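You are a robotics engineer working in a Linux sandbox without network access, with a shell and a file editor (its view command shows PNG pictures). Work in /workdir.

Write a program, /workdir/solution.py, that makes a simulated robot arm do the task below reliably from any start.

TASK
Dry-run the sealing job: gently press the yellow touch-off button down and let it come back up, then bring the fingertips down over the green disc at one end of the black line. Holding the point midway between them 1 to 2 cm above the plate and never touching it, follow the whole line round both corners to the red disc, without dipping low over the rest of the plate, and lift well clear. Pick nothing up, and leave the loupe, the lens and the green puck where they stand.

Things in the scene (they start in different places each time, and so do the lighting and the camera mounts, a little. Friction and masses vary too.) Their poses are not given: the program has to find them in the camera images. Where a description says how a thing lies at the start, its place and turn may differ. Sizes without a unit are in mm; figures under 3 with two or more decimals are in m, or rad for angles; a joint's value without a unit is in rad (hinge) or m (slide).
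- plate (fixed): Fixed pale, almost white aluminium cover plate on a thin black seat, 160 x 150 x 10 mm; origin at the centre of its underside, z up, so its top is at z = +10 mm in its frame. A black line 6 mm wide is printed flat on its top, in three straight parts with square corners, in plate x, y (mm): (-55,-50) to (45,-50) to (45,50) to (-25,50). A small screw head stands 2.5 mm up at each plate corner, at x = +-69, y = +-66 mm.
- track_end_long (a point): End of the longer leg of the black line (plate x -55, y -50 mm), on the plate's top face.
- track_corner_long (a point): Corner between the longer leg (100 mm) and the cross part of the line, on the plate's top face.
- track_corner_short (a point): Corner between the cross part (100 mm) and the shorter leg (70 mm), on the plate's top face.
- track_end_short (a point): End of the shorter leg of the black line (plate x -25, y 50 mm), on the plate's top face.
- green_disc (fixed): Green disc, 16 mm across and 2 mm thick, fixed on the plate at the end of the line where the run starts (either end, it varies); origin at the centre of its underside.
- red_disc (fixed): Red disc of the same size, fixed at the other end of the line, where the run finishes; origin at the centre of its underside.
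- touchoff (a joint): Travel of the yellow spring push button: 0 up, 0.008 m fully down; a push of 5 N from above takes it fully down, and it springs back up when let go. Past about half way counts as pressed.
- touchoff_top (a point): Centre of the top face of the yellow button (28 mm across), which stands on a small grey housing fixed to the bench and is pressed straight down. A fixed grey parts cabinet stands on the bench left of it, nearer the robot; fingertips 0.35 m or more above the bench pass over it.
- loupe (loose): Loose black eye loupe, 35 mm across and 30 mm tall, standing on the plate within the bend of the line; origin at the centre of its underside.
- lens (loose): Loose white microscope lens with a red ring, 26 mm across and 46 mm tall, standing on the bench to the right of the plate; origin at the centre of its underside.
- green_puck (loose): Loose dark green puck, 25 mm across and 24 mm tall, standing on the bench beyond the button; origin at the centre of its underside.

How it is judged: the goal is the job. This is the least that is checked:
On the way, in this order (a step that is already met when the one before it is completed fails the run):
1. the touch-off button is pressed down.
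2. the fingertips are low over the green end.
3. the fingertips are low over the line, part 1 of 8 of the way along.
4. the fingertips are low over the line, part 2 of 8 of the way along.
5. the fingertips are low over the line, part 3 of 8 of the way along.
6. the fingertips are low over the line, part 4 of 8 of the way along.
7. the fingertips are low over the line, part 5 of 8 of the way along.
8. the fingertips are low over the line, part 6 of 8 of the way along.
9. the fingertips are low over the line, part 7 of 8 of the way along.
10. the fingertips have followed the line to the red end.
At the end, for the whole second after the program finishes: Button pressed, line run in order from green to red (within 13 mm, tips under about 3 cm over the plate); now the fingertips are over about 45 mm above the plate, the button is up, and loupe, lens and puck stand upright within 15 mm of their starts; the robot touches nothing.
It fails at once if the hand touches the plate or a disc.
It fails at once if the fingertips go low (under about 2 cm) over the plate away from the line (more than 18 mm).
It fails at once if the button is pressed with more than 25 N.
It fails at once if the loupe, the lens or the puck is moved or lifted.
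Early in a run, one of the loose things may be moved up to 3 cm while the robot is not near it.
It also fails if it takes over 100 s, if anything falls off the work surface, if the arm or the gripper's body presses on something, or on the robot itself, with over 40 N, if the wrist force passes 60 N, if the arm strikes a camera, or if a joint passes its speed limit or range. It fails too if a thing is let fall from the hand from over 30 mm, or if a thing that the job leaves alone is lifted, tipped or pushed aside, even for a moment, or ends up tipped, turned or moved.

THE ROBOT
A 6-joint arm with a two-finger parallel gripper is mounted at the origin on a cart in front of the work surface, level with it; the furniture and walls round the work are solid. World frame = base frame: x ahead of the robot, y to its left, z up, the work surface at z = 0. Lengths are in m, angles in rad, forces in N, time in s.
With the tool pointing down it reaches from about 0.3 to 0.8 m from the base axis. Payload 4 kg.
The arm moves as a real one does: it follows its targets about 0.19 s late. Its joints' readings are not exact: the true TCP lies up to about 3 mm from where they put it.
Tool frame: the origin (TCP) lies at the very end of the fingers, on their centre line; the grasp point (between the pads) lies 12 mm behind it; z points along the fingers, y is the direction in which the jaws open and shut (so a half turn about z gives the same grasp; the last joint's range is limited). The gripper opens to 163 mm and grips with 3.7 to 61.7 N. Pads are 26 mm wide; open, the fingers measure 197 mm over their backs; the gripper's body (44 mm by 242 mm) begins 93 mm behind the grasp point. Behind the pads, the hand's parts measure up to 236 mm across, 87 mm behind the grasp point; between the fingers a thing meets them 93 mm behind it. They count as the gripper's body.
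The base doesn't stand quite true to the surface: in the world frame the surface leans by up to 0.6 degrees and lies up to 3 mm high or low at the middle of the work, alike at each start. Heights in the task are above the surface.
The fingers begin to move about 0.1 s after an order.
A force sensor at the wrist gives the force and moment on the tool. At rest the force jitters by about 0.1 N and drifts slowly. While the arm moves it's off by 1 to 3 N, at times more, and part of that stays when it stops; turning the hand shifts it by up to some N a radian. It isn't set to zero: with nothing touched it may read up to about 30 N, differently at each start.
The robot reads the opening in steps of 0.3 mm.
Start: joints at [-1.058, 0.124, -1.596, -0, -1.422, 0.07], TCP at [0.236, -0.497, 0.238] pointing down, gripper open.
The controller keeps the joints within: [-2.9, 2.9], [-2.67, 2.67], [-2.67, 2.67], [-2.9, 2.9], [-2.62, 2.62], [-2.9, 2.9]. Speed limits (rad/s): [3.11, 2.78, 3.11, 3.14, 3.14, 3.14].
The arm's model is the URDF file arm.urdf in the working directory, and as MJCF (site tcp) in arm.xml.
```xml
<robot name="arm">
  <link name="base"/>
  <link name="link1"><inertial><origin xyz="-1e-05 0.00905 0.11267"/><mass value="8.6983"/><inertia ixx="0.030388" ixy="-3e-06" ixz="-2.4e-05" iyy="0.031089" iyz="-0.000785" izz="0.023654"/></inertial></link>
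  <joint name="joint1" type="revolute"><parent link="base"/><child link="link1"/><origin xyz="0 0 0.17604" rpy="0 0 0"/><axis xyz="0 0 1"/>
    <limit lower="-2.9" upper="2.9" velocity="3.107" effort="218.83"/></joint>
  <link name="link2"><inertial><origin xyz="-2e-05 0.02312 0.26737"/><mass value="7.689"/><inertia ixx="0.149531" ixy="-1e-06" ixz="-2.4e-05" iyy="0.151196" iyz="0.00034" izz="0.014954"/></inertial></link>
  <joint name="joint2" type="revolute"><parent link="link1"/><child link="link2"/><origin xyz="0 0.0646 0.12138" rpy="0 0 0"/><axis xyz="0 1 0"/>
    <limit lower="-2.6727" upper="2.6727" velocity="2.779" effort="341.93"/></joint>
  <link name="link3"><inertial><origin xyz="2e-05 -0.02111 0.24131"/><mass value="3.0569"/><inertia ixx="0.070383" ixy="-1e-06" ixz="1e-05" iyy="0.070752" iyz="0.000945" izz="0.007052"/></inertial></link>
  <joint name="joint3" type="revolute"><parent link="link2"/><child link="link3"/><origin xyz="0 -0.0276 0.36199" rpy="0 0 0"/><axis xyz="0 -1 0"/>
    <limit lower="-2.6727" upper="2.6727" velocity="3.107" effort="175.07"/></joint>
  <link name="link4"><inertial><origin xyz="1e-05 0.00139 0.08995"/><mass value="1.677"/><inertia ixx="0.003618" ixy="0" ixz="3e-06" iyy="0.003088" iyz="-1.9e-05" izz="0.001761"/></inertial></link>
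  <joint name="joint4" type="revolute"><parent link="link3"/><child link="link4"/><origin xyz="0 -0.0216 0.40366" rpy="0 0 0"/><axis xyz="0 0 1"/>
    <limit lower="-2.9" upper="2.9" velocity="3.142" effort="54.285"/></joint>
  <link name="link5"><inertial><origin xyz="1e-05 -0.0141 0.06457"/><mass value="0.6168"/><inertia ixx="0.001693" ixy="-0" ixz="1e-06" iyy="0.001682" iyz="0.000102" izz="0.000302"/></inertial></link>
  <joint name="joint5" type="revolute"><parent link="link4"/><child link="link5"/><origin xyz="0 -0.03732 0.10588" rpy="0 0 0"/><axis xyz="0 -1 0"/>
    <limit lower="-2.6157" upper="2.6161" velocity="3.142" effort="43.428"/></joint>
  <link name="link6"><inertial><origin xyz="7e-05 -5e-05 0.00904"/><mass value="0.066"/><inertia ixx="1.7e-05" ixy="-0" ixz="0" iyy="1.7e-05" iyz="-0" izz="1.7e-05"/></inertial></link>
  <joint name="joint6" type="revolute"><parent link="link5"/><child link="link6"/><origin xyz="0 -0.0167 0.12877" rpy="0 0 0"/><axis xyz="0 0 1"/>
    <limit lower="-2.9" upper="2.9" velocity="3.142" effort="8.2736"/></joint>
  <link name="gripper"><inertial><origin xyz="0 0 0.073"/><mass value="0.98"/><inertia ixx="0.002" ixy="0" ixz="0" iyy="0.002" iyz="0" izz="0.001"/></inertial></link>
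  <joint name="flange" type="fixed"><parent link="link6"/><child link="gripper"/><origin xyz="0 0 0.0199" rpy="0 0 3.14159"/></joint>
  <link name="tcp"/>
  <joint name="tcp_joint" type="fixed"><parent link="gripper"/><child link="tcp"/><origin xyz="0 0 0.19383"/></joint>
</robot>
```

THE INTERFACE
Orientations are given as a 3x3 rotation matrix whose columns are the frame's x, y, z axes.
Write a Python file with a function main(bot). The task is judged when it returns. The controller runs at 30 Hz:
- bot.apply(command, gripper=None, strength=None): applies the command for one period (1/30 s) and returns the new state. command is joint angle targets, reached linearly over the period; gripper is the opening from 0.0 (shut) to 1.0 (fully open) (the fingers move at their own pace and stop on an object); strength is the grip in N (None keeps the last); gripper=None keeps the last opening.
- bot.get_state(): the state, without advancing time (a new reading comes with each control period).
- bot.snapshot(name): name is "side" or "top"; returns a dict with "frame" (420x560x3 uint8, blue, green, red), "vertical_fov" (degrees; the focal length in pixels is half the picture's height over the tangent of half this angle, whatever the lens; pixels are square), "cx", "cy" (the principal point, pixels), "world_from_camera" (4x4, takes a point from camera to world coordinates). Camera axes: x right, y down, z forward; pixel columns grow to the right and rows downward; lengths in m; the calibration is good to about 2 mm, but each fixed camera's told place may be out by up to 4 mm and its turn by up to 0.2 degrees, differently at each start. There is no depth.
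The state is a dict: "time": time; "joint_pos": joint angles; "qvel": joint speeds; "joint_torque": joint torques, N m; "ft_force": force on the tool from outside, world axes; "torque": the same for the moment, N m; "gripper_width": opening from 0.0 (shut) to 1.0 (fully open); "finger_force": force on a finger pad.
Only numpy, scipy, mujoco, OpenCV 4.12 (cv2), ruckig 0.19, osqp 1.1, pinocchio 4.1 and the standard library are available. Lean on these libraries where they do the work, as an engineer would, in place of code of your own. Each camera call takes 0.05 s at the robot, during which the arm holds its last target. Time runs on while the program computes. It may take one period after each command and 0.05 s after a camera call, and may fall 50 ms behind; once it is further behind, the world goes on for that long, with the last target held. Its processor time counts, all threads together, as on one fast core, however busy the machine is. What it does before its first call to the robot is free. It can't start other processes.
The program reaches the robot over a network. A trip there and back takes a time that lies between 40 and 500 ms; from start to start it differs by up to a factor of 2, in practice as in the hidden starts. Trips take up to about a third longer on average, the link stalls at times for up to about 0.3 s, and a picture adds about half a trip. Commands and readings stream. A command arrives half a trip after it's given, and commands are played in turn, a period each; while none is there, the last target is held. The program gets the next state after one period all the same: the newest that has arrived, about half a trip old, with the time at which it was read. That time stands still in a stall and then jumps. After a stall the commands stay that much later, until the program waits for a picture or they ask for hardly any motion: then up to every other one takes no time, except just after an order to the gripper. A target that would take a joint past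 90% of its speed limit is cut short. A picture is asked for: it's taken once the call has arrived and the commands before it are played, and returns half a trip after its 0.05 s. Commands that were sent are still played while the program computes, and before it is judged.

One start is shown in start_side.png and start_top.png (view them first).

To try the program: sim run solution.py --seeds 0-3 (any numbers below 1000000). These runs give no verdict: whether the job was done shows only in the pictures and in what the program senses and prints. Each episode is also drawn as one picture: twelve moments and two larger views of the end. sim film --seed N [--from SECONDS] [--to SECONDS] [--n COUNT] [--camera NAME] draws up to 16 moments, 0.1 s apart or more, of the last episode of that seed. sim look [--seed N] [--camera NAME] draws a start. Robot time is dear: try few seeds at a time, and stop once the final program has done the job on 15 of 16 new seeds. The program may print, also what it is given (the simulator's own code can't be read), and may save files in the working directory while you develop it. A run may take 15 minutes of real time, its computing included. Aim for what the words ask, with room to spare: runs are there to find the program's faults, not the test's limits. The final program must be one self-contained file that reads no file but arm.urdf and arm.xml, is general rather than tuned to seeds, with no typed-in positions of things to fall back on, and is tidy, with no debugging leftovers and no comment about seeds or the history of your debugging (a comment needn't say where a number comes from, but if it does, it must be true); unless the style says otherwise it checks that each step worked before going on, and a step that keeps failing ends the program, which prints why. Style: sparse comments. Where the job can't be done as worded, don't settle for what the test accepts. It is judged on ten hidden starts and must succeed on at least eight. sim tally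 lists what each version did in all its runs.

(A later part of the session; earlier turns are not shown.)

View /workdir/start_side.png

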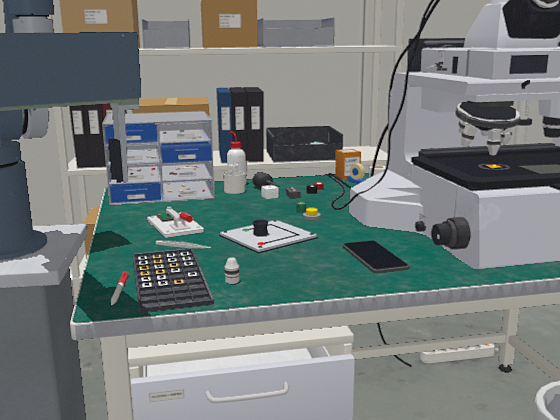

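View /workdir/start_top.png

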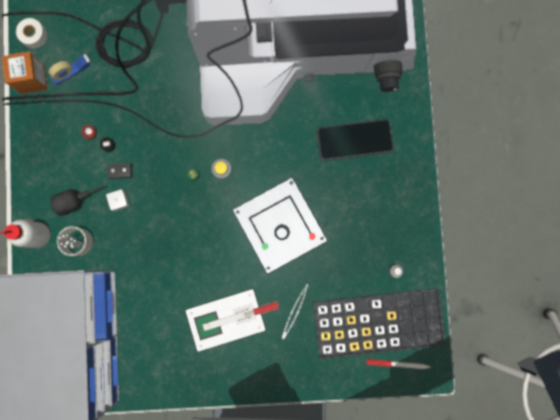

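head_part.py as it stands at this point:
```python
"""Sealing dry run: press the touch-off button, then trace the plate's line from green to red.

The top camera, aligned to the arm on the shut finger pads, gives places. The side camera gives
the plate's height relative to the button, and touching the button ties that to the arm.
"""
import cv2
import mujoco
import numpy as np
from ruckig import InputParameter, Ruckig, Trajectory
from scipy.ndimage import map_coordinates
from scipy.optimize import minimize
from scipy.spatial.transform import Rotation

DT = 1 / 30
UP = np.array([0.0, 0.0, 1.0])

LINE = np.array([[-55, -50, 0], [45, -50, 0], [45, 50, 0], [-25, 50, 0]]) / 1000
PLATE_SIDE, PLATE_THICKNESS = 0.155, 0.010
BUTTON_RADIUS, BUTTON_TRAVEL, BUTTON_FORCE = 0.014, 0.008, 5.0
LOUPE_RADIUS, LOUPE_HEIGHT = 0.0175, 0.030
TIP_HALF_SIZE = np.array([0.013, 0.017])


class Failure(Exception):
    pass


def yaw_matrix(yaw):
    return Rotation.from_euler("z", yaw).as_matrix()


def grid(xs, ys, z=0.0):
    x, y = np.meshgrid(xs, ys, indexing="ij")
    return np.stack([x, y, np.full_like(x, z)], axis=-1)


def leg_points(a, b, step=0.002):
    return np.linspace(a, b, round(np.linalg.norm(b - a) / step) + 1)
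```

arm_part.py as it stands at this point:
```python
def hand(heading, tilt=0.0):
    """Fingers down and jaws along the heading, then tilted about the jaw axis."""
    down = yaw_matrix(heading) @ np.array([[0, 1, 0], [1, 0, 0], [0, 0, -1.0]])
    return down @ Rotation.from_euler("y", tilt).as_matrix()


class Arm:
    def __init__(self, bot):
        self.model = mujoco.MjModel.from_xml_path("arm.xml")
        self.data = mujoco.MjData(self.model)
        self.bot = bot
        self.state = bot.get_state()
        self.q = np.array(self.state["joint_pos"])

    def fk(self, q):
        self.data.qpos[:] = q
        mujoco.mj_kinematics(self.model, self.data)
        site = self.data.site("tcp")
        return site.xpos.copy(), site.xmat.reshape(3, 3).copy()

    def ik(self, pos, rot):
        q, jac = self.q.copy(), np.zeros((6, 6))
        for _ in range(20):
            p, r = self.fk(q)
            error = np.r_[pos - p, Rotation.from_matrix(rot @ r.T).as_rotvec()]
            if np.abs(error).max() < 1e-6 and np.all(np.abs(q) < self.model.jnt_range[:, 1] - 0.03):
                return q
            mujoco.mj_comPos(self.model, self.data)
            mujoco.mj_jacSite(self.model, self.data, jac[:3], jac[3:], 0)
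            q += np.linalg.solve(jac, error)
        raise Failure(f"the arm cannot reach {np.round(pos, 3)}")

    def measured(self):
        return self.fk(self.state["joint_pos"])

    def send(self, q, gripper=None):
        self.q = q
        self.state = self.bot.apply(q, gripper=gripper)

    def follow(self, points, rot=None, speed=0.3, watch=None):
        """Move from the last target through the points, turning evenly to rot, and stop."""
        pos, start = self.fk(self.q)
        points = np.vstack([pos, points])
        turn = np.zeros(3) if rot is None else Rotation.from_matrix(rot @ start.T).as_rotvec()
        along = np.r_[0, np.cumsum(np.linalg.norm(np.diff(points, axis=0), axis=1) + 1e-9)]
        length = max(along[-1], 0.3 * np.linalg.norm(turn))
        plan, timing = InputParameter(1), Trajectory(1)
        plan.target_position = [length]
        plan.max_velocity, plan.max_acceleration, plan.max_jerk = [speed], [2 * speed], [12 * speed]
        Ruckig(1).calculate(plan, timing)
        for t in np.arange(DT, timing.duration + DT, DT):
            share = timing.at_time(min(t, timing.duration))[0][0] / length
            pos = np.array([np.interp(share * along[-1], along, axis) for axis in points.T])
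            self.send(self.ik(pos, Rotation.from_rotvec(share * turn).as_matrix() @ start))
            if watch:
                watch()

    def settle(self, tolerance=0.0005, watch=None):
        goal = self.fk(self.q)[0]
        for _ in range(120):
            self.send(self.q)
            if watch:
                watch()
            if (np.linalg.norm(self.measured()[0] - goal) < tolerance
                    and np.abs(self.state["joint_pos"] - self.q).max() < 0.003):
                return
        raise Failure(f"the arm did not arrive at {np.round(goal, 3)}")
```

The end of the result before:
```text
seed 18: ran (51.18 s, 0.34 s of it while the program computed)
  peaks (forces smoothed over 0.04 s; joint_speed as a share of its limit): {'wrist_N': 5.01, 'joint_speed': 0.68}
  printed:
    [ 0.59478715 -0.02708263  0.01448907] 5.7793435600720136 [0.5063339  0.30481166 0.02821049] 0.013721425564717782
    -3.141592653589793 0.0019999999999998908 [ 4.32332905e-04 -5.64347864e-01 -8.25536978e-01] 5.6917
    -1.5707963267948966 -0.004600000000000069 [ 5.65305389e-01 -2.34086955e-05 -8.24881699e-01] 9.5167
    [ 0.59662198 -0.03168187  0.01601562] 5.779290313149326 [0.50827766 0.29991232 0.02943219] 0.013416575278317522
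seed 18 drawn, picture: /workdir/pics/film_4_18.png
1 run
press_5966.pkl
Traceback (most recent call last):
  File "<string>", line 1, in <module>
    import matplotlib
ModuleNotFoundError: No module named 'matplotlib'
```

```bash
cd /workdir; cat > pl.py <<'E'
import pickle,sys,numpy as np,cv2
log,sh=pickle.load(open(sys.argv[1],'rb'))
im=np.full((1000,1400,3),255,np.uint8)
f=log[:,3:]-log[:15,3:].mean(0); t=log[:,0]-log[0,0]
for k in range(-2,8): cv2.line(im,(0,400-k*50),(1400,400-k*50),(220,)*3); cv2.line(im,(0,900-k*50),(1400,900-k*50),(220,)*3);cv2.putText(im,str(k),(0,400-k*50),0,.5,0);cv2.putText(im,str(k),(0,900-k*50),0,.5,0)
for k in range(-12,14,2): cv2.putText(im,str(k),(700+k*50,990),0,.5,0); cv2.line(im,(700+k*50,520),(700+k*50,980),(220,)*3)
P=lambda x,y,c:cv2.polylines(im,[np.c_[x,y].astype(np.int32)],False,c)
for j,c in enumerate([(200,200,0),(0,200,0),(0,0,255)]): P(t/t[-1]*1400,400-f[:,j]*50,c)
P(t/t[-1]*1400,250-log[:,1]*15000,(0,0,0));P(t/t[-1]*1400,250-log[:,2]*15000,(255,0,0))
P(700+log[:,2]*50000,900-f[:,2]*50,(0,0,255)); cv2.imwrite('z.png',im); print(t[-1])
E
python3 pl.py press_5966.pkl
```

View /workdir/z.png

View /workdir/pics/film_4_18.png

```text
35.6083
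```

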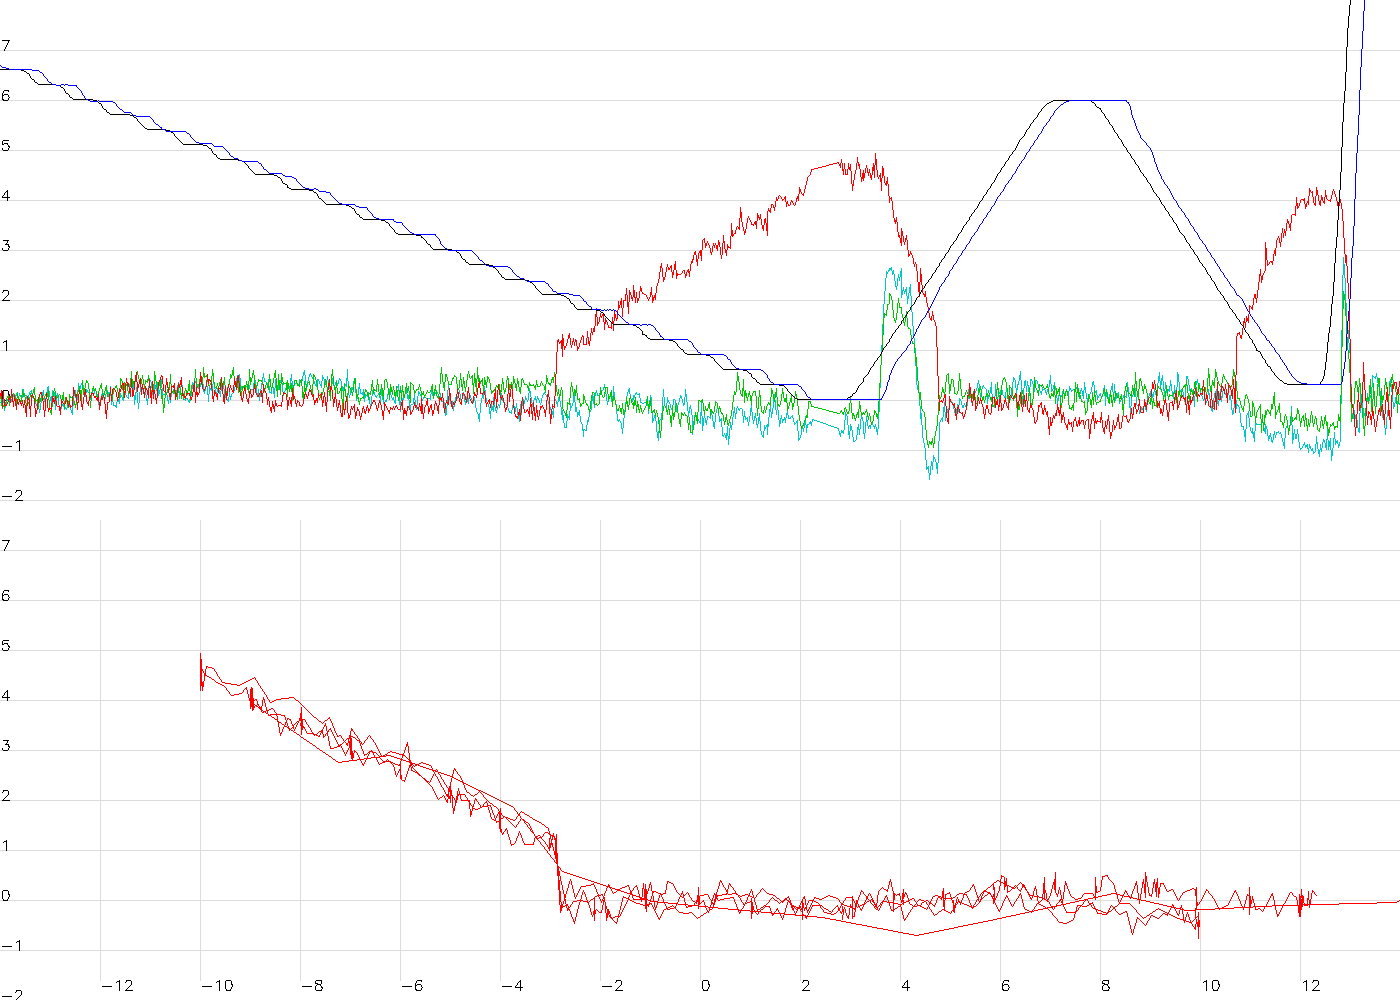

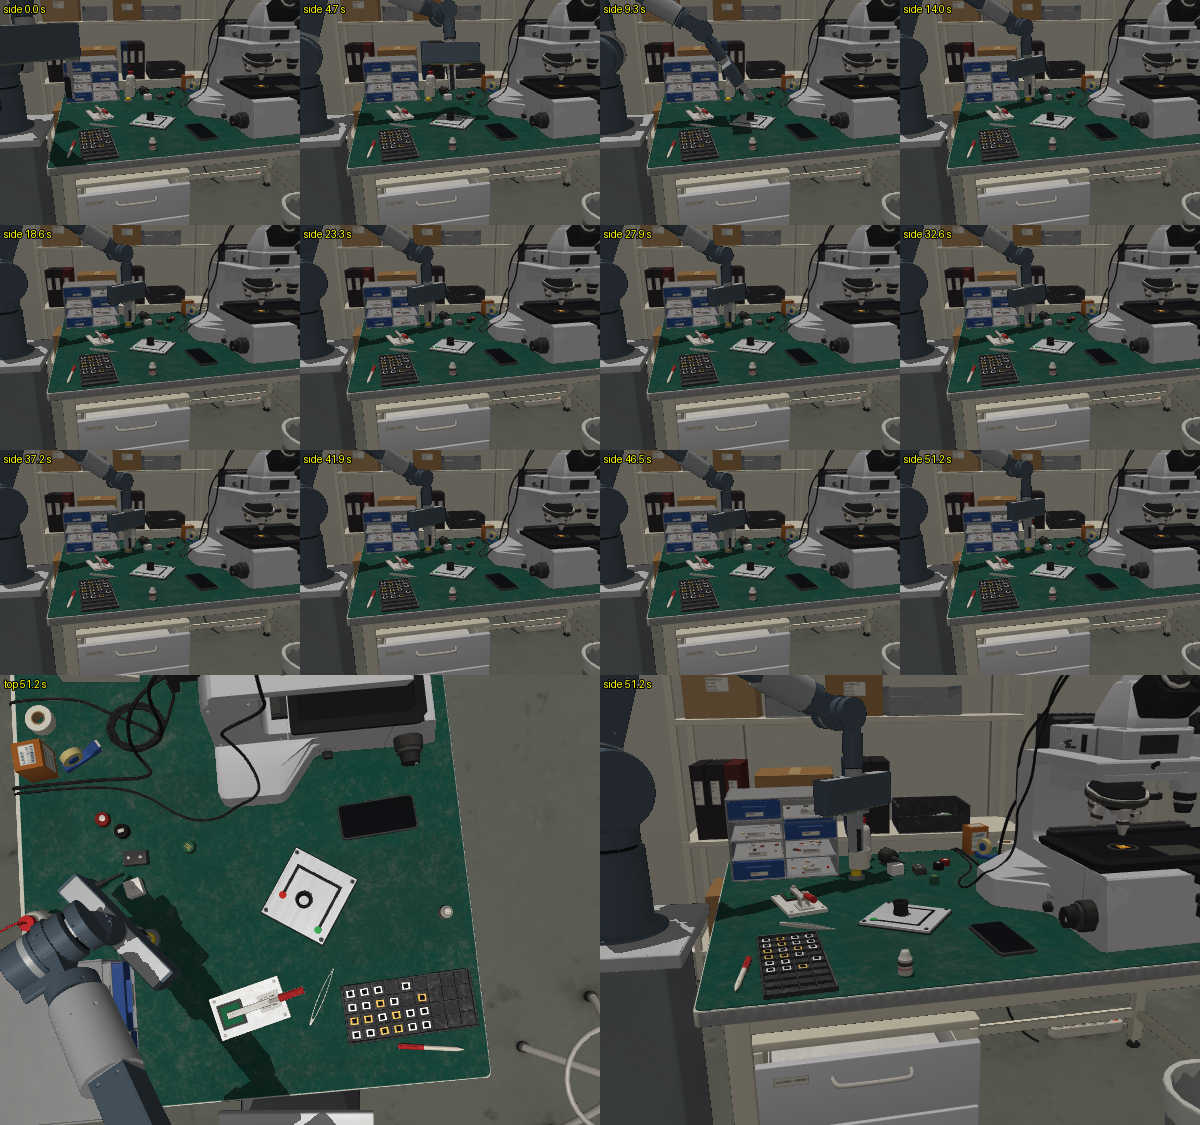

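```bash
cd /workdir; python3 - <<'E'
s=open('head_part.py').read()
s=s.replace('''TIP_HALF_SIZE = np.array([0.013, 0.017])
''','''TIP_HALF_SIZE = np.array([0.013, 0.017])

TRACE_HEIGHT, TRACE_SPEED = 0.015, 0.04
CLEAR_HEIGHT = 0.09
LOUPE_GAP, MIN_LOUPE_GAP, MAX_SWERVE = 0.005, 0.0015, 0.009
PRESS_DEPTH, PRESS_SPEED, PRESS_LEAD = 0.007, 0.003, 0.0025
# Held diagonally, the wide gripper body passes between the cabinet and the microscope.
PRESS_HEADING = -0.75 * np.pi
# With the hand drawn back to here, both cameras see the work.
LOOKOUT = np.array([0.34, 0.0, 0.20])
''').replace('''def yaw_matrix''','''def retry(step, *args):
    for _ in range(2):
        try:
            return step(*args)
        except Failure as why:
            print(f"Trying again: {why}")
    return step(*args)


def yaw_matrix''')
open('head_part.py','w').write(s)
s=open('arm_part.py').read()
s=s.replace('''    def settle(self, tolerance=0.0005, watch=None):''','''    def settle(self, watch=None):''').replace('< tolerance','< 0.0005')
s=s.rstrip('\n')+'''

    def resting_force(self):
        readings = []
        for _ in range(10):
            self.send(self.q)
            readings.append(self.state["ft_force"])
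        return np.mean(readings, axis=0)

    def rise(self, z):
        pos = self.fk(self.q)[0]
        self.follow(pos + max(z - pos[2], 0.0) * UP, speed=0.1)


'''
open('arm_part.py','w').write(s)
E
cat > job_part.py <<'E'
class Scene:
    def __init__(self, bot, top_shift=0.0):
        top, side = View(bot.snapshot("top"), top_shift), View(bot.snapshot("side"))
        plate, self.yaw = find_plate(top, PLATE_THICKNESS)
        self.plate = raise_plate(top, side, plate, self.yaw)
        self.corners = green_to_red(top, self.plate, self.yaw)
        self.loupe = find_loupe(top, self.plate, self.yaw)
        self.button = raise_button(top, side, find_button(top, self.plate[2] + BUTTON_TRAVEL))
        self.button_rise = self.button[2] - self.plate[2]


def align_top_camera(arm, plate):
    """Show the shut pads to the top camera twice, at right angles; return its position error."""
    def measure(heading, tilts):
        arm.follow(plate + CLEAR_HEIGHT * UP, hand(heading, next(tilts)))
        arm.settle()
        if arm.state["gripper_width"] > 0.02:
            raise Failure("the fingers did not shut")
        pos, rot = arm.measured()
        return -pad_offset(View(arm.bot.snapshot("top")), pos, rot) * rot[:, 1]

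    return sum(retry(measure, heading, iter([0.6, 0.7, 0.5])) for heading in (-np.pi, -np.pi / 2))


def look_again(arm, top_shift):
    arm.follow(LOOKOUT, hand(PRESS_HEADING))
    arm.settle()
    return retry(Scene, arm.bot, top_shift)


def contact_height(heights, forces):
    """Fit a preloaded spring to the descent and return the height at which it begins."""
    def misfit(z):
        share = (z - heights) / BUTTON_TRAVEL
        touching = share > 0
        basis = np.c_[np.ones_like(share), touching * (1 - share)]
        rest = forces - touching * share * BUTTON_FORCE
        return np.linalg.norm(rest - basis @ np.linalg.lstsq(basis, rest, rcond=None)[0])

    return min(heights.min() + np.arange(0.001, BUTTON_TRAVEL, 0.0001), key=misfit)


def press_button(arm, button):
    """Press the button, let it go, and return the arm's height at first touch."""
    rot = hand(PRESS_HEADING)
    pos = button + 0.012 * UP
    arm.follow(pos, rot, speed=0.1)
    arm.settle()
    zero = arm.resting_force()[2]
    heights, forces = [], []

    def record():
        heights.append(arm.measured()[0][2])
        forces.append(arm.state["ft_force"][2] - zero)

    for _ in range(600):
        record()
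        if np.median(forces[-3:]) > BUTTON_FORCE / 2:
            break
        if pos[2] < button[2] - 0.018:
            raise Failure("the fingers did not meet the button")
        # Limiting the lead over the measured height bounds the overshoot, whatever the delay.
        pos[2] = min(pos[2], max(pos[2] - PRESS_SPEED * DT, heights[-1] - PRESS_LEAD))
        arm.send(arm.ik(pos, rot))
    arm.settle(watch=record)
    touch = contact_height(np.array(heights), np.array(forces))

    def guard():
        if arm.state["ft_force"][2] - zero > 2 * BUTTON_FORCE:
            raise Failure("the button resists more than its spring should")

    guard()
    arm.follow(np.r_[button[:2], touch - PRESS_DEPTH], speed=PRESS_SPEED, watch=guard)
    arm.settle(watch=guard)
    held = arm.resting_force()[2]
    arm.follow(np.r_[button[:2], touch + 0.004], speed=0.012)
    arm.settle()
    push = held - arm.resting_force()[2]
    if not 0.7 * BUTTON_FORCE < push < 2 * BUTTON_FORCE:
        raise Failure(f"the button pushed back with {push:.1f} N, so it was not held down")
    print(f"Button pressed {PRESS_DEPTH * 1000:.0f} mm with {push:.1f} N")
    return touch


def loupe_gaps(points, heading, loupe):
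    """Gap from the fingertips at each point to the loupe, and the direction towards it."""
    axes = hand(heading)[:, :2]
    local = (loupe - points) @ axes
    towards = (local - np.clip(local, -TIP_HALF_SIZE, TIP_HALF_SIZE)) @ axes.T
    distance = np.linalg.norm(towards, axis=1) + 1e-9
    return distance - LOUPE_RADIUS, towards / distance[:, None]


def plan_trace(scene, z):
    """Heading and legs of the run, which leaves the line's middle only to miss the loupe."""
    legs = [leg_points(a, b) + (z - a[2]) * UP for a, b in zip(scene.corners, scene.corners[1:])]

    def least_gap(heading):
        return loupe_gaps(np.vstack(legs), heading, scene.loupe)[0].min()

    heading = max(((scene.yaw + turn) % np.pi - np.pi for turn in (0, np.pi / 2)), key=least_gap)
    swerve = np.clip(LOUPE_GAP - least_gap(heading), 0, MAX_SWERVE)
    for leg in legs:
        gaps, towards = loupe_gaps(leg, heading, scene.loupe)
        leg -= np.clip(LOUPE_GAP - gaps, 0, MAX_SWERVE)[:, None] * towards
    if least_gap(heading) < MIN_LOUPE_GAP:
        raise Failure("the loupe stands too near the line for the fingers to pass")
    print(f"Passing the loupe by {least_gap(heading) * 1000:.1f} mm, "
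          f"swerving {swerve * 1000:.1f} mm")
    return heading, legs


def trace(arm, heading, legs):
    path = np.vstack(legs)
    arm.follow(path[0] + (CLEAR_HEIGHT - TRACE_HEIGHT) * UP, hand(heading))
    arm.settle()
    arm.follow(path[0], speed=0.06)
    arm.settle()
    zero = arm.resting_force()
    errors = []

    def watch():
        errors.append(np.linalg.norm(path - arm.measured()[0], axis=1).min())
        if errors[-1] > 0.005:
            raise Failure("the fingertips left the planned path")
        if np.linalg.norm(arm.state["ft_force"] - zero) > 12:
            raise Failure("the hand met something along the line")

    for leg in legs:
        arm.follow(leg[1:], speed=TRACE_SPEED, watch=watch)
        arm.settle(watch=watch)
    print(f"Line traced within {max(errors) * 1000:.1f} mm of the plan")


def run(arm):
    first = retry(Scene, arm.bot)
    arm.send(arm.q, gripper=0.0)
    top_shift = align_top_camera(arm, first.plate)

    button = first.button + top_shift
    # The side camera looks down at a slant, so moving the top camera also changes the height.
    before = look_again(arm, top_shift)
    arm.follow(before.button + CLEAR_HEIGHT * UP)
    touch = retry(press_button, arm, before.button)
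    arm.rise(touch + CLEAR_HEIGHT)

    after = look_again(arm, top_shift)
    if before.button[2] - after.button[2] > BUTTON_TRAVEL / 3:
        raise Failure("the button did not come back up")
    plate_z = touch - (before.button_rise + after.button_rise) / 2
    print(f"Plate top at {plate_z * 1000:.1f} mm by touch, {after.plate[2] * 1000:.1f} mm by sight")
    if abs(plate_z - after.plate[2]) > 0.015:
        raise Failure("touch and sight disagree about the plate's height")

    trace(arm, *plan_trace(after, plate_z + TRACE_HEIGHT))
    arm.rise(plate_z + 0.12)
    arm.settle()


def main(bot):
    arm = Arm(bot)
    try:
        run(arm)
        print("Done")
    except Failure as why:
        print(f"Stopped: {why}")
        arm.rise(CLEAR_HEIGHT)
E
python3 - <<'E'
s=open('job_part.py').read()
s=s.replace('''    def __init__(self, bot, top_shift=0.0):
        top, side = View(bot.snapshot("top"), top_shift), View(bot.snapshot("side"))
''','''    def __init__(self, shots, top_shift=0.0):
        self.shots = shots
        top, side = View(shots["top"], top_shift), View(shots["side"])
''')
s=s.replace('''def align_top_camera''','''def survey(bot, top_shift=0.0):
    return Scene({name: bot.snapshot(name) for name in ("top", "side")}, top_shift)


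def align_top_camera''').replace("return its position error","return the shift it needs")
a=s.index('def look_again'); b=s.index('def contact_height'); s=s[:a]+s[b:]
a=s.index('    first = retry'); b=s.index('    if before.button[2] - after')
s=s[:a]+'''    first = retry(survey, arm.bot)
    arm.send(arm.q, gripper=0.0)
    top_shift = align_top_camera(arm, first.plate)
    before = Scene(first.shots, top_shift)

    arm.follow(before.plate + (CLEAR_HEIGHT + 0.01) * UP, hand(PRESS_HEADING))
    arm.follow(before.button + CLEAR_HEIGHT * UP)
    touch = retry(press_button, arm, before.button)
    arm.rise(touch + CLEAR_HEIGHT)

    arm.follow(LOOKOUT)
    arm.settle()
    after = retry(survey, arm.bot, top_shift)
'''+s[b:]
s=s.replace("(CLEAR_HEIGHT + 0.01) * UP","CLEAR_HEIGHT * UP")
open('job_part.py','w').write(s)
E
cat head_part.py vision_part.py arm_part.py job_part.py > solution.py
cat > dry.py <<'E'
import solution as S, numpy as np, pickle, types, io, contextlib
L=pickle.load(open('looks.pkl','rb')); worst=[]
for k,c in sorted(L.items()):
    v=S.View(c); p,y=S.find_plate(v,.012); b=S.find_button(v,.026)
    sc=types.SimpleNamespace(plate=p,yaw=y,corners=S.green_to_red(v,p,y),loupe=S.find_loupe(v,p,y),button=b,button_rise=.014,shots=0)
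    S.survey=lambda *a:sc; S.Scene=lambda *a:sc; S.pad_offset=lambda *a:0
    class B:
        def __init__(s): s.Q=[np.array([-1.058, 0.124, -1.596, -0, -1.422, 0.07])]*25; s.a=None; s.d=0
        def get_state(s):
            q=s.Q[-25]; f=np.zeros(3)
            if s.a:
                x=s.a.fk(q)[0]; d=b[2]+.003-x[2]
                if np.linalg.norm((x-b)[:2])<.02 and d>0: f[2]=1.1+490*d; s.d=max(s.d,d)
            return dict(joint_pos=q,gripper_width=0,ft_force=f+np.random.randn(3)*.2)
        def apply(s,q,gripper=None): s.Q.append(q.copy()); return s.get_state()
        def snapshot(s,n): return c
    bot=B(); bot.a=S.Arm(B()); o=io.StringIO()
    with contextlib.redirect_stdout(o): S.main(bot)
    if 'Done' not in o.getvalue() or 'again' in o.getvalue(): print(k,o.getvalue())
    Q=np.array(bot.Q); worst.append(np.r_[len(Q)/30,bot.d*1e3,np.abs(Q).max(0),np.abs(np.diff(Q,axis=0)).max(0)*30])
np.set_printoptions(precision=2,suppress=True,linewidth=200); print(np.max(worst,0),np.min(worst,0),sep='\n'); print(o.getvalue())
E
python3 dry.py
```

```text
[46.83  7.2   1.06  0.76  2.4   0.78  1.42  2.21  0.92  0.92  0.92  2.15  0.88  3.21]
[44.17  7.    1.06  0.48  2.2   0.76  1.42  1.86  0.75  0.71  0.64  0.84  0.74  1.66]
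Button pressed 7 mm with 4.6 N
Plate top at 14.9 mm by touch, 12.0 mm by sight
Passing the loupe by 18.5 mm, swerving 0.0 mm
Line traced within 1.0 mm of the plan
Done
```

```bash
cd /workdir; cat >> dry.py <<'E'
E
sed -i 's/^    Q=np.array(bot.Q); /    Q=np.array(bot.Q); V=np.abs(np.diff(Q,axis=0))*30; i=V.max(1).argmax(); V.max()>2.6 and print(k,p.round(2),i\/30,Q[i].round(2),V[i].round(2),np.abs(Q[:,4]).min()); /' dry.py; python3 dry.py | head -20
```

```text
3 [ 0.6  -0.06  0.01] 5.833333333333333 [ 0.04 -0.06 -2.24 -0.4  -0.41  0.6 ] [0.34 0.09 0.08 1.67 0.23 2.61] 0.393681026711415
5 [ 0.57 -0.11  0.01] 5.633333333333334 [-0.05 -0.12 -2.28 -0.32 -0.4   0.47] [0.39 0.06 0.14 1.91 0.13 2.9 ] 0.3976827621570705
6 [ 0.56 -0.09  0.01] 5.633333333333334 [-0.02 -0.16 -2.33 -0.36 -0.42  0.55] [0.4  0.08 0.11 1.83 0.19 2.82] 0.40407985580399264
9 [ 0.59 -0.11  0.01] 5.666666666666667 [-0.06 -0.06 -2.23 -0.3  -0.4   0.45] [0.38 0.05 0.15 1.93 0.11 2.91] 0.39306681435240565
11 [ 0.54 -0.08  0.01] 5.666666666666667 [ 0.   -0.23 -2.38 -0.34 -0.42  0.51] [0.41 0.07 0.12 1.77 0.16 2.75] 0.415003562879852
13 [ 0.55 -0.13  0.01] 5.533333333333333 [-0.12 -0.17 -2.32 -0.22 -0.41  0.33] [0.44 0.02 0.2  2.03 0.01 3.04] 0.4048290367233095
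15 [ 0.57 -0.09  0.01] 5.7 [-0.02 -0.13 -2.3  -0.32 -0.41  0.48] [0.38 0.06 0.13 1.83 0.13 2.78] 0.3998116257516585
17 [ 0.6  -0.18  0.01] 5.466666666666667 [-0.2  -0.01 -2.16 -0.15 -0.39  0.23] [0.41 0.01 0.23 2.1  0.08 3.1 ] 0.39191551563997673
22 [ 0.58 -0.14  0.01] 5.533333333333333 [-0.12 -0.07 -2.24 -0.27 -0.4   0.4 ] [0.4  0.04 0.17 2.03 0.07 3.04] 0.39418767860469156
24 [ 0.59 -0.13  0.01] 5.6 [-0.11 -0.06 -2.22 -0.24 -0.39  0.36] [0.39 0.03 0.18 2.   0.04 2.99] 0.39300644982584576
25 [ 0.58 -0.12  0.01] 5.6 [-0.09 -0.09 -2.25 -0.26 -0.4   0.39] [0.4  0.03 0.17 1.99 0.06 2.98] 0.39524626701790133
26 [ 0.56 -0.17  0.01] 5.433333333333334 [-0.19 -0.12 -2.27 -0.16 -0.4   0.24] [0.45 0.01 0.23 2.12 0.06 3.15] 0.3975080841652132
27 [ 0.57 -0.14  0.01] 5.5 [-0.12 -0.12 -2.28 -0.26 -0.4   0.39] [0.42 0.03 0.18 2.04 0.06 3.06] 0.3977881086083703
31 [ 0.58 -0.11  0.01] 5.633333333333334 [-0.06 -0.09 -2.26 -0.32 -0.4   0.47] [0.39 0.05 0.14 1.92 0.12 2.9 ] 0.39512014349478236
35 [ 0.55 -0.14  0.01] 5.5 [-0.11 -0.16 -2.32 -0.27 -0.41  0.41] [0.43 0.04 0.17 2.02 0.08 3.05] 0.4030774507654394
36 [ 0.57 -0.21  0.01] 5.333333333333333 [-0.26 -0.05 -2.2  -0.12 -0.39  0.18] [0.44 0.02 0.24 2.14 0.12 3.17] 0.39261093137682346
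38 [ 0.57 -0.15  0.01] 5.5 [-0.14 -0.09 -2.25 -0.24 -0.4   0.36] [0.42 0.03 0.19 2.06 0.03 3.08] 0.3948416578021198
39 [ 0.58 -0.17  0.01] 5.466666666666667 [-0.2  -0.05 -2.21 -0.16 -0.39  0.24] [0.43 0.01 0.22 2.11 0.07 3.13] 0.3928163982747471
40 [ 0.58 -0.08  0.01] 5.733333333333333 [ 0.   -0.11 -2.28 -0.35 -0.41  0.53] [0.37 0.07 0.11 1.78 0.17 2.73] 0.3974588806262498
42 [ 0.58 -0.16  0.01] 5.466666666666667 [-0.17 -0.06 -2.22 -0.2  -0.39  0.3 ] [0.42 0.01 0.21 2.1  0.02 3.11] 0.3934719726478968
```

```bash
cd /workdir; sed -i 's/0.3 \* np.linalg.norm(turn)/0.45 * np.linalg.norm(turn)/' arm_part.py; sed -i 's/hand(heading, next(tilts)))/hand(heading, next(tilts)), speed=0.22)/' job_part.py
cat > build.sh <<'E'
cat head_part.py vision_part.py arm_part.py job_part.py > solution.py
cat solution.py dev_part.py > dev.py
E
cat > dev_part.py <<'E'

import pickle
_main=main
def main(bot):
    rec=dict(snaps=[],log=[],stops=[]); 
    class W:
        def get_state(s): return bot.get_state()
        def apply(s,q,gripper=None):
            st=bot.apply(q,gripper=gripper); rec['log'].append(np.r_[st['time'],st['joint_pos'],st['ft_force']]); return st
        def snapshot(s,n):
            x=bot.snapshot(n); rec['snaps'].append((n,x,bot.get_state()['joint_pos'])); return x
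    g=globals(); _settle=Arm.settle; _trace=trace; _Scene=Scene; _press=press_button; _al=align_top_camera; on=[]
    def settle(self,watch=None):
        _settle(self,watch)
        if on and self.measured()[0][2]<.05: rec['stops'].append((bot.snapshot('side'),bot.snapshot('top'),self.measured()))
    def tr(arm,h,legs): on.append(1); rec['legs']=legs; _trace(arm,h,legs); on.clear()
    def sc(*a):
        s=_Scene(*a); rec['scene']=dict(s.__dict__); print('plate',s.plate.round(4),round(s.yaw,3),'button',s.button.round(4),'rise',round(s.button_rise*1e3,1),'loupe',((s.loupe-s.plate)@yaw_matrix(s.yaw)*1e3).round(1)); return s
    def al(*a): r=_al(*a); rec['shift']=r; print('shift',r.round(4)); return r
    Arm.settle=settle; g['trace']=tr; g['Scene']=sc; g['align_top_camera']=al
    _main(W())
    pickle.dump(rec,open(f"/workdir/runs/r{int(rec['scene']['plate'][0]*1e4)}_{int(rec['scene']['button'][0]*1e3)}.pkl",'wb'))
E
mkdir -p runs; sh build.sh; python3 dry.py; sim run dev.py --seeds 20-20;  sim run dev.py --seeds 0-1; sim run dev.py --seeds 90-90; ls runs
```

```text
[50.5   7.1   1.06  0.76  2.4   0.78  1.42  2.21  0.68  0.92  0.92  1.06  0.6   1.58]
[46.87  7.1   1.06  0.48  2.2   0.76  1.42  1.86  0.55  0.7   0.49  0.57  0.5   1.03]
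Button pressed 7 mm with 4.6 N
Plate top at 14.9 mm by touch, 12.0 mm by sight
Passing the loupe by 18.5 mm, swerving 0.0 mm
Line traced within 1.0 mm of the plan
Done

seed 20: ran (48.86 s, 0.73 s of it while the program computed)
  peaks (forces smoothed over 0.04 s; joint_speed as a share of its limit): {'wrist_N': 5.14, 'joint_speed': 0.44}
  printed:
    plate [ 0.5765 -0.0435  0.0103] 0.03 button [0.5155 0.1835 0.0215] rise 11.2 loupe [-19.  -1.  24.]
    shift [ 0.0026  0.004  -0.    ]
    plate [ 0.5792 -0.0395  0.0088] 0.03 button [0.5182 0.1877 0.0201] rise 11.3 loupe [-19.  -1.  24.]
    Button pressed 7 mm with 4.4 N
    plate [ 0.5792 -0.0395  0.0088] 0.03 button [0.5186 0.1878 0.0201] rise 11.3 loupe [-19.  -1.  24.]
    Plate top at 15.6 mm by touch, 8.8 mm by sight
    Passing the loupe by 18.5 mm, swerving 0.0 mm
    Line traced within 2.1 mm of the plan
    Done
seed 20 drawn, picture: /workdir/pics/film_5_20.png
1 run
seed 0: ran (54.34 s, 0.71 s of it while the program computed)
  peaks (forces smoothed over 0.04 s; joint_speed as a share of its limit): {'wrist_N': 4.85, 'joint_speed': 0.42}
  printed:
    plate [ 0.5741 -0.0183  0.0113] 5.708 button [0.5151 0.2376 0.0245] rise 13.1 loupe [-22.   4.  24.]
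    shift [-0.0008 -0.0016 -0.    ]
    plate [ 0.5732 -0.0199  0.0119] 5.708 button [0.5143 0.2359 0.0249] rise 13.0 loupe [-22.   4.  24.]
    Button pressed 7 mm with 4.0 N
    plate [ 0.5732 -0.0199  0.0119] 5.707 button [0.5143 0.2359 0.025 ] rise 13.1 loupe [-22.   4.  24.]
    Plate top at 13.8 mm by touch, 11.9 mm by sight
    Passing the loupe by 15.5 mm, swerving 0.0 mm
    Line traced within 2.0 mm of the plan
    Done
seed 1: ran (49.36 s, 0.72 s of it while the program computed)
  peaks (forces smoothed over 0.04 s; joint_speed as a share of its limit): {'wrist_N': 5.06, 'joint_speed': 0.38}
  printed:
    plate [0.6299 0.0149 0.0084] 0.538 button [0.4581 0.1809 0.0219] rise 13.5 loupe [-17.  -1.  24.]
    shift [ 0.0056 -0.0052  0.    ]
    plate [0.6354 0.0097 0.0098] 0.537 button [0.4637 0.1755 0.0231] rise 13.3 loupe [-17.  -1.  24.]
    Button pressed 7 mm with 4.7 N
    plate [0.6354 0.0097 0.0098] 0.538 button [0.4637 0.1755 0.0232] rise 13.4 loupe [-17.  -1.  24.]
    Plate top at 13.7 mm by touch, 9.8 mm by sight
    Passing the loupe by 18.5 mm, swerving 0.0 mm
    Line traced within 2.1 mm of the plan
    Done
seed 0 drawn, picture: /workdir/pics/film_7_0.png
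seed 1 drawn, picture: /workdir/pics/film_7_1.png
2 run
seed 90: ran (53.1 s, 0.68 s of it while the program computed)
  peaks (forces smoothed over 0.04 s; joint_speed as a share of its limit): {'wrist_N': 4.82, 'joint_speed': 0.47}
  printed:
    plate [ 0.5841 -0.0773  0.0094] 6.183 button [0.6475 0.194  0.0201] rise 10.7 loupe [-14.   0.  24.]
    shift [-0.002   0.0026 -0.    ]
    plate [ 0.5821 -0.0747  0.0086] 6.183 button [0.6456 0.1967 0.0194] rise 10.8 loupe [-14.   0.  24.]
    Button pressed 7 mm with 4.6 N
    plate [ 0.5821 -0.0747  0.0086] 6.185 button [0.6456 0.1967 0.0194] rise 10.8 loupe [-14.   0.  24.]
    Plate top at 15.8 mm by touch, 8.6 mm by sight
    Passing the loupe by 19.5 mm, swerving 0.0 mm
    Line traced within 2.0 mm of the plan
    Done
seed 90 drawn, picture: /workdir/pics/film_8_90.png
1 run
r5732_514.pkl
r5791_518.pkl
r5820_645.pkl
r6353_463.pkl
```

```bash
cd /workdir; cat > ev.py <<'E'
from solution import *
import pickle,glob,sys
np.set_printoptions(precision=1,suppress=True,linewidth=200)
rows=[]
for f in sorted(glob.glob('runs/*.pkl')):
    r=pickle.load(open(f,'rb')); sc=r['scene']; side=View(sc['shots']['side']); p,y=sc['plate'],sc['yaw']
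    ink=cv2.GaussianBlur(side.ink,(0,0),.7)
    _,x=maximise(lambda x:np.concatenate(line_ink(side,ink,p+x[0]*side.rot[:,0]+x[1]*UP,y)).mean(),np.zeros(2),[.002,.001])
    off=x[0]*side.rot[:,0]+x[1]*UP; row=[]
    for s,t,(pos,rot) in r['stops']:
        v=View(s); c=np.r_[pos[:2],p[2]]+off; X,Y=np.round(v.project(c)).astype(int); k=10
        im=cv2.resize(s['frame'][Y-24:Y+10,X-22:X+22],None,fx=k,fy=k,interpolation=cv2.INTER_CUBIC)
        P=lambda q:np.round((v.project(q)-[X-22,Y-24]+.5)*k).astype(np.int32)
        box=np.array([[1,1],[1,-1],[-1,-1],[-1,1]])*[.013,.016]@rot[:,:2].T
        cv2.polylines(im,[P(c+box+.015*UP)],True,(255,0,255)); cv2.circle(im,tuple(P(c)),2,(0,255,255),-1); row.append(im)
    rows.append(np.hstack(row)); print(f,x*1e3)
cv2.imwrite('z.png',np.vstack(rows[-5:]))
E
python3 ev.py
```

View /workdir/z.png

```text
runs/r5732_514.pkl [-2.6  0. ]
runs/r5791_518.pkl [-1.4 -0. ]
runs/r5820_645.pkl [-2.7  0. ]
runs/r6353_463.pkl [-0.2 -0. ]
```

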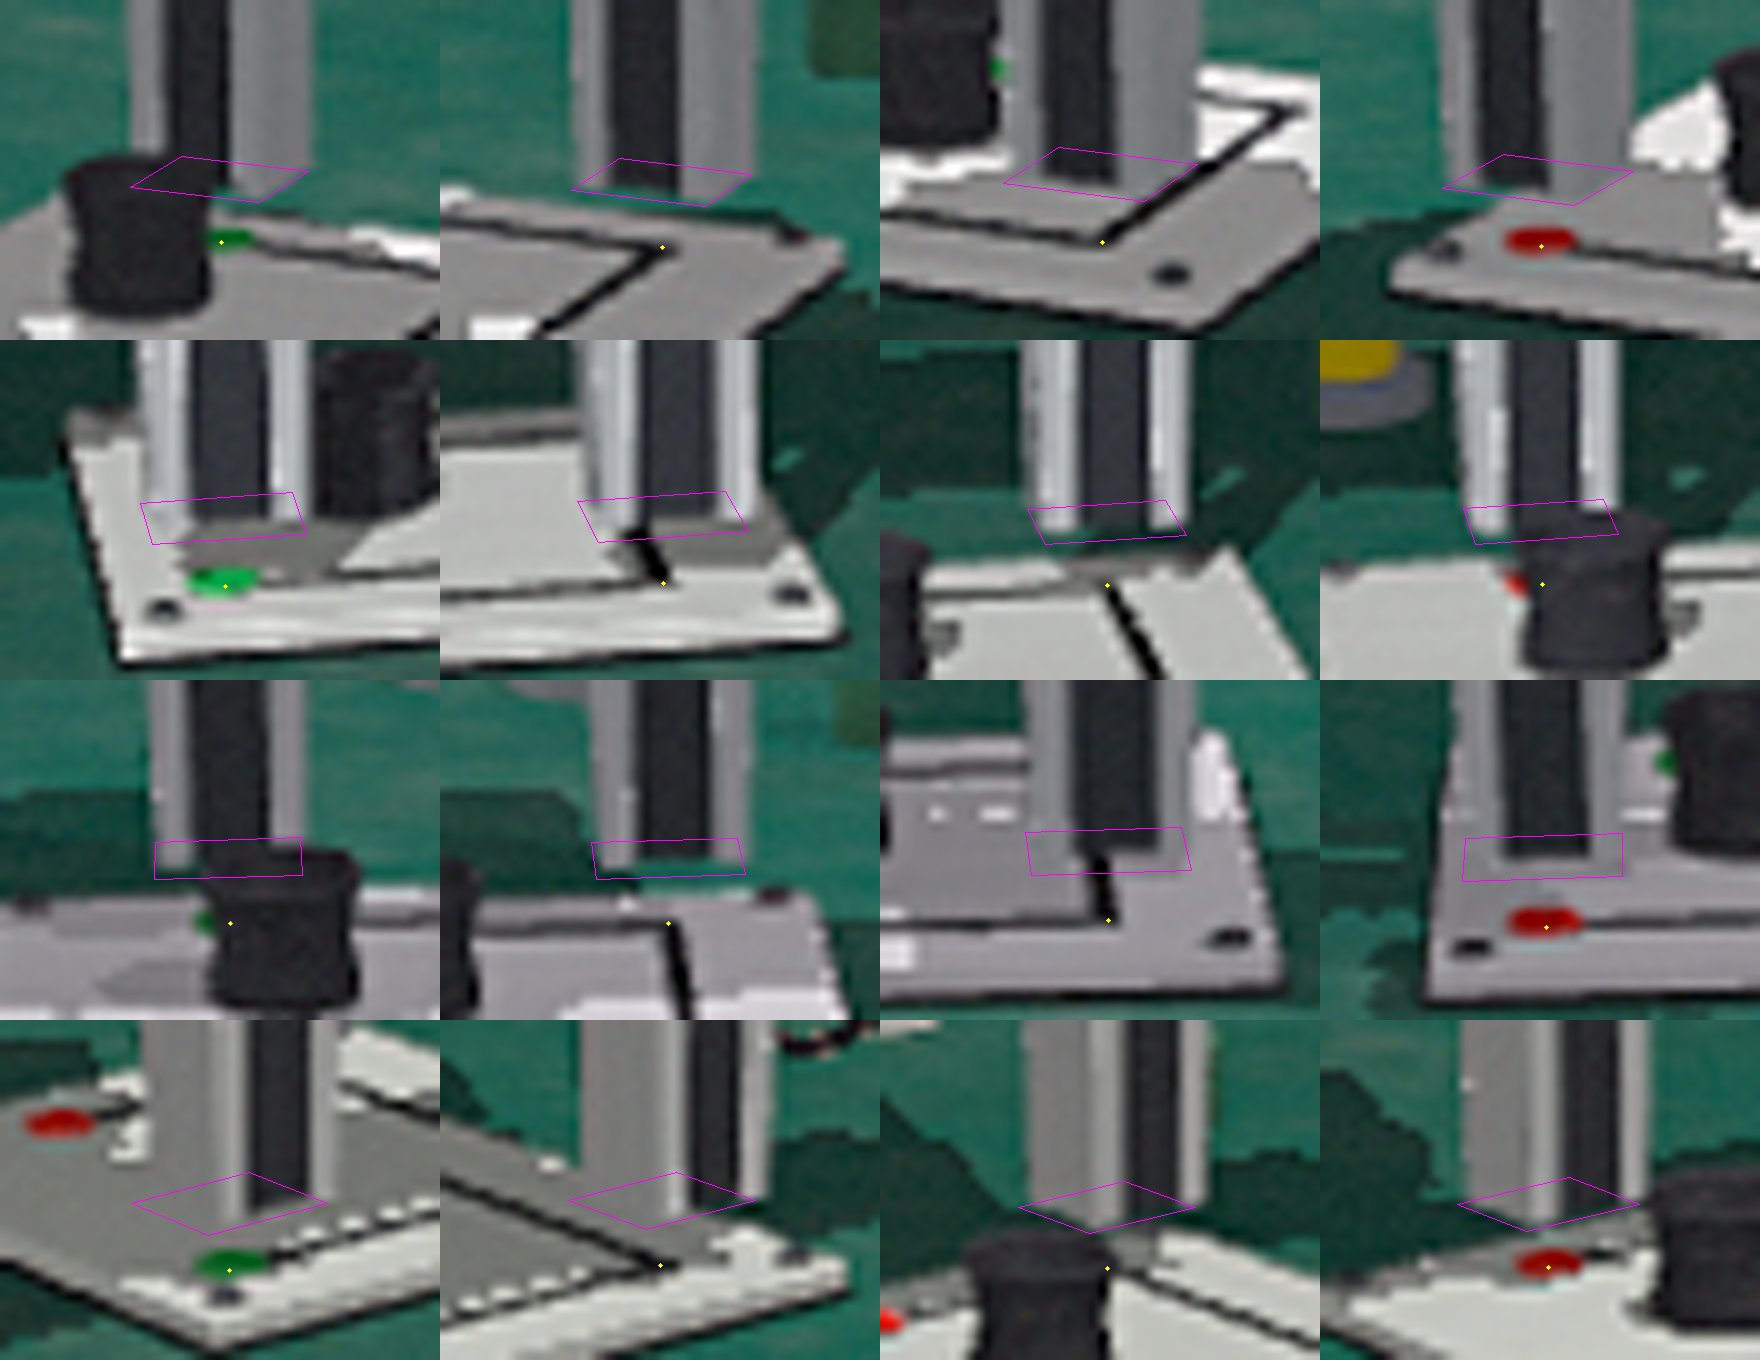

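```bash
cd /workdir; cat > t3.py <<'E'
from solution import *
import pickle
log,sh=pickle.load(open('press_5966.pkl','rb'))
q=np.array([0.50827766,0.29991232,0.02943219]); ims=[]
for s,pose in[(sh['start'][1],None),(sh['down'][1],sh['down'][2])]:
    v=View(s); X,Y=np.round(v.project(q)).astype(int);k=24
    im=cv2.resize(s['frame'][Y-14:Y+16,X-16:X+16],None,fx=k,fy=k,interpolation=cv2.INTER_NEAREST)
    P=lambda q:np.round((v.project(q)-[X-16,Y-14]+.5)*k).astype(np.int32)
    an=np.linspace(0,6.28,40); rim=q+.014*np.c_[np.cos(an),np.sin(an),0*an]
    if pose is None: cv2.polylines(im,[P(rim)],True,(255,0,255))
    else:
        pos,rot=pose; box=np.array([[1,1],[1,-1],[-1,-1],[-1,1]])*[.013,.016]@rot[:,:2].T
        cv2.polylines(im,[P(pos+box+.0028*UP)],True,(255,0,255))
    ims.append(im)
row=[]
for h in(-np.pi,-np.pi/2):
    t,s,(pos,rot)=sh[h]; v=View(s); X,Y=np.round(v.project(pos)).astype(int)
    im=cv2.resize(s['frame'][Y-18:Y+12,X-16:X+16],None,fx=k,fy=k,interpolation=cv2.INTER_NEAREST)
    P=lambda q:np.round((v.project(q)-[X-16,Y-18]+.5)*k).astype(np.int32)
    box=np.array([[1,1],[1,-1],[-1,-1],[-1,1]])*[.013,.016]@rot[:,:2].T
    cv2.polylines(im,[P(pos+box+.0028*UP)],True,(255,0,255)); row.append(im)
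cv2.imwrite('z.png',np.vstack([np.hstack(ims),np.hstack(row)]))
E
python3 t3.py
```

View /workdir/z.png

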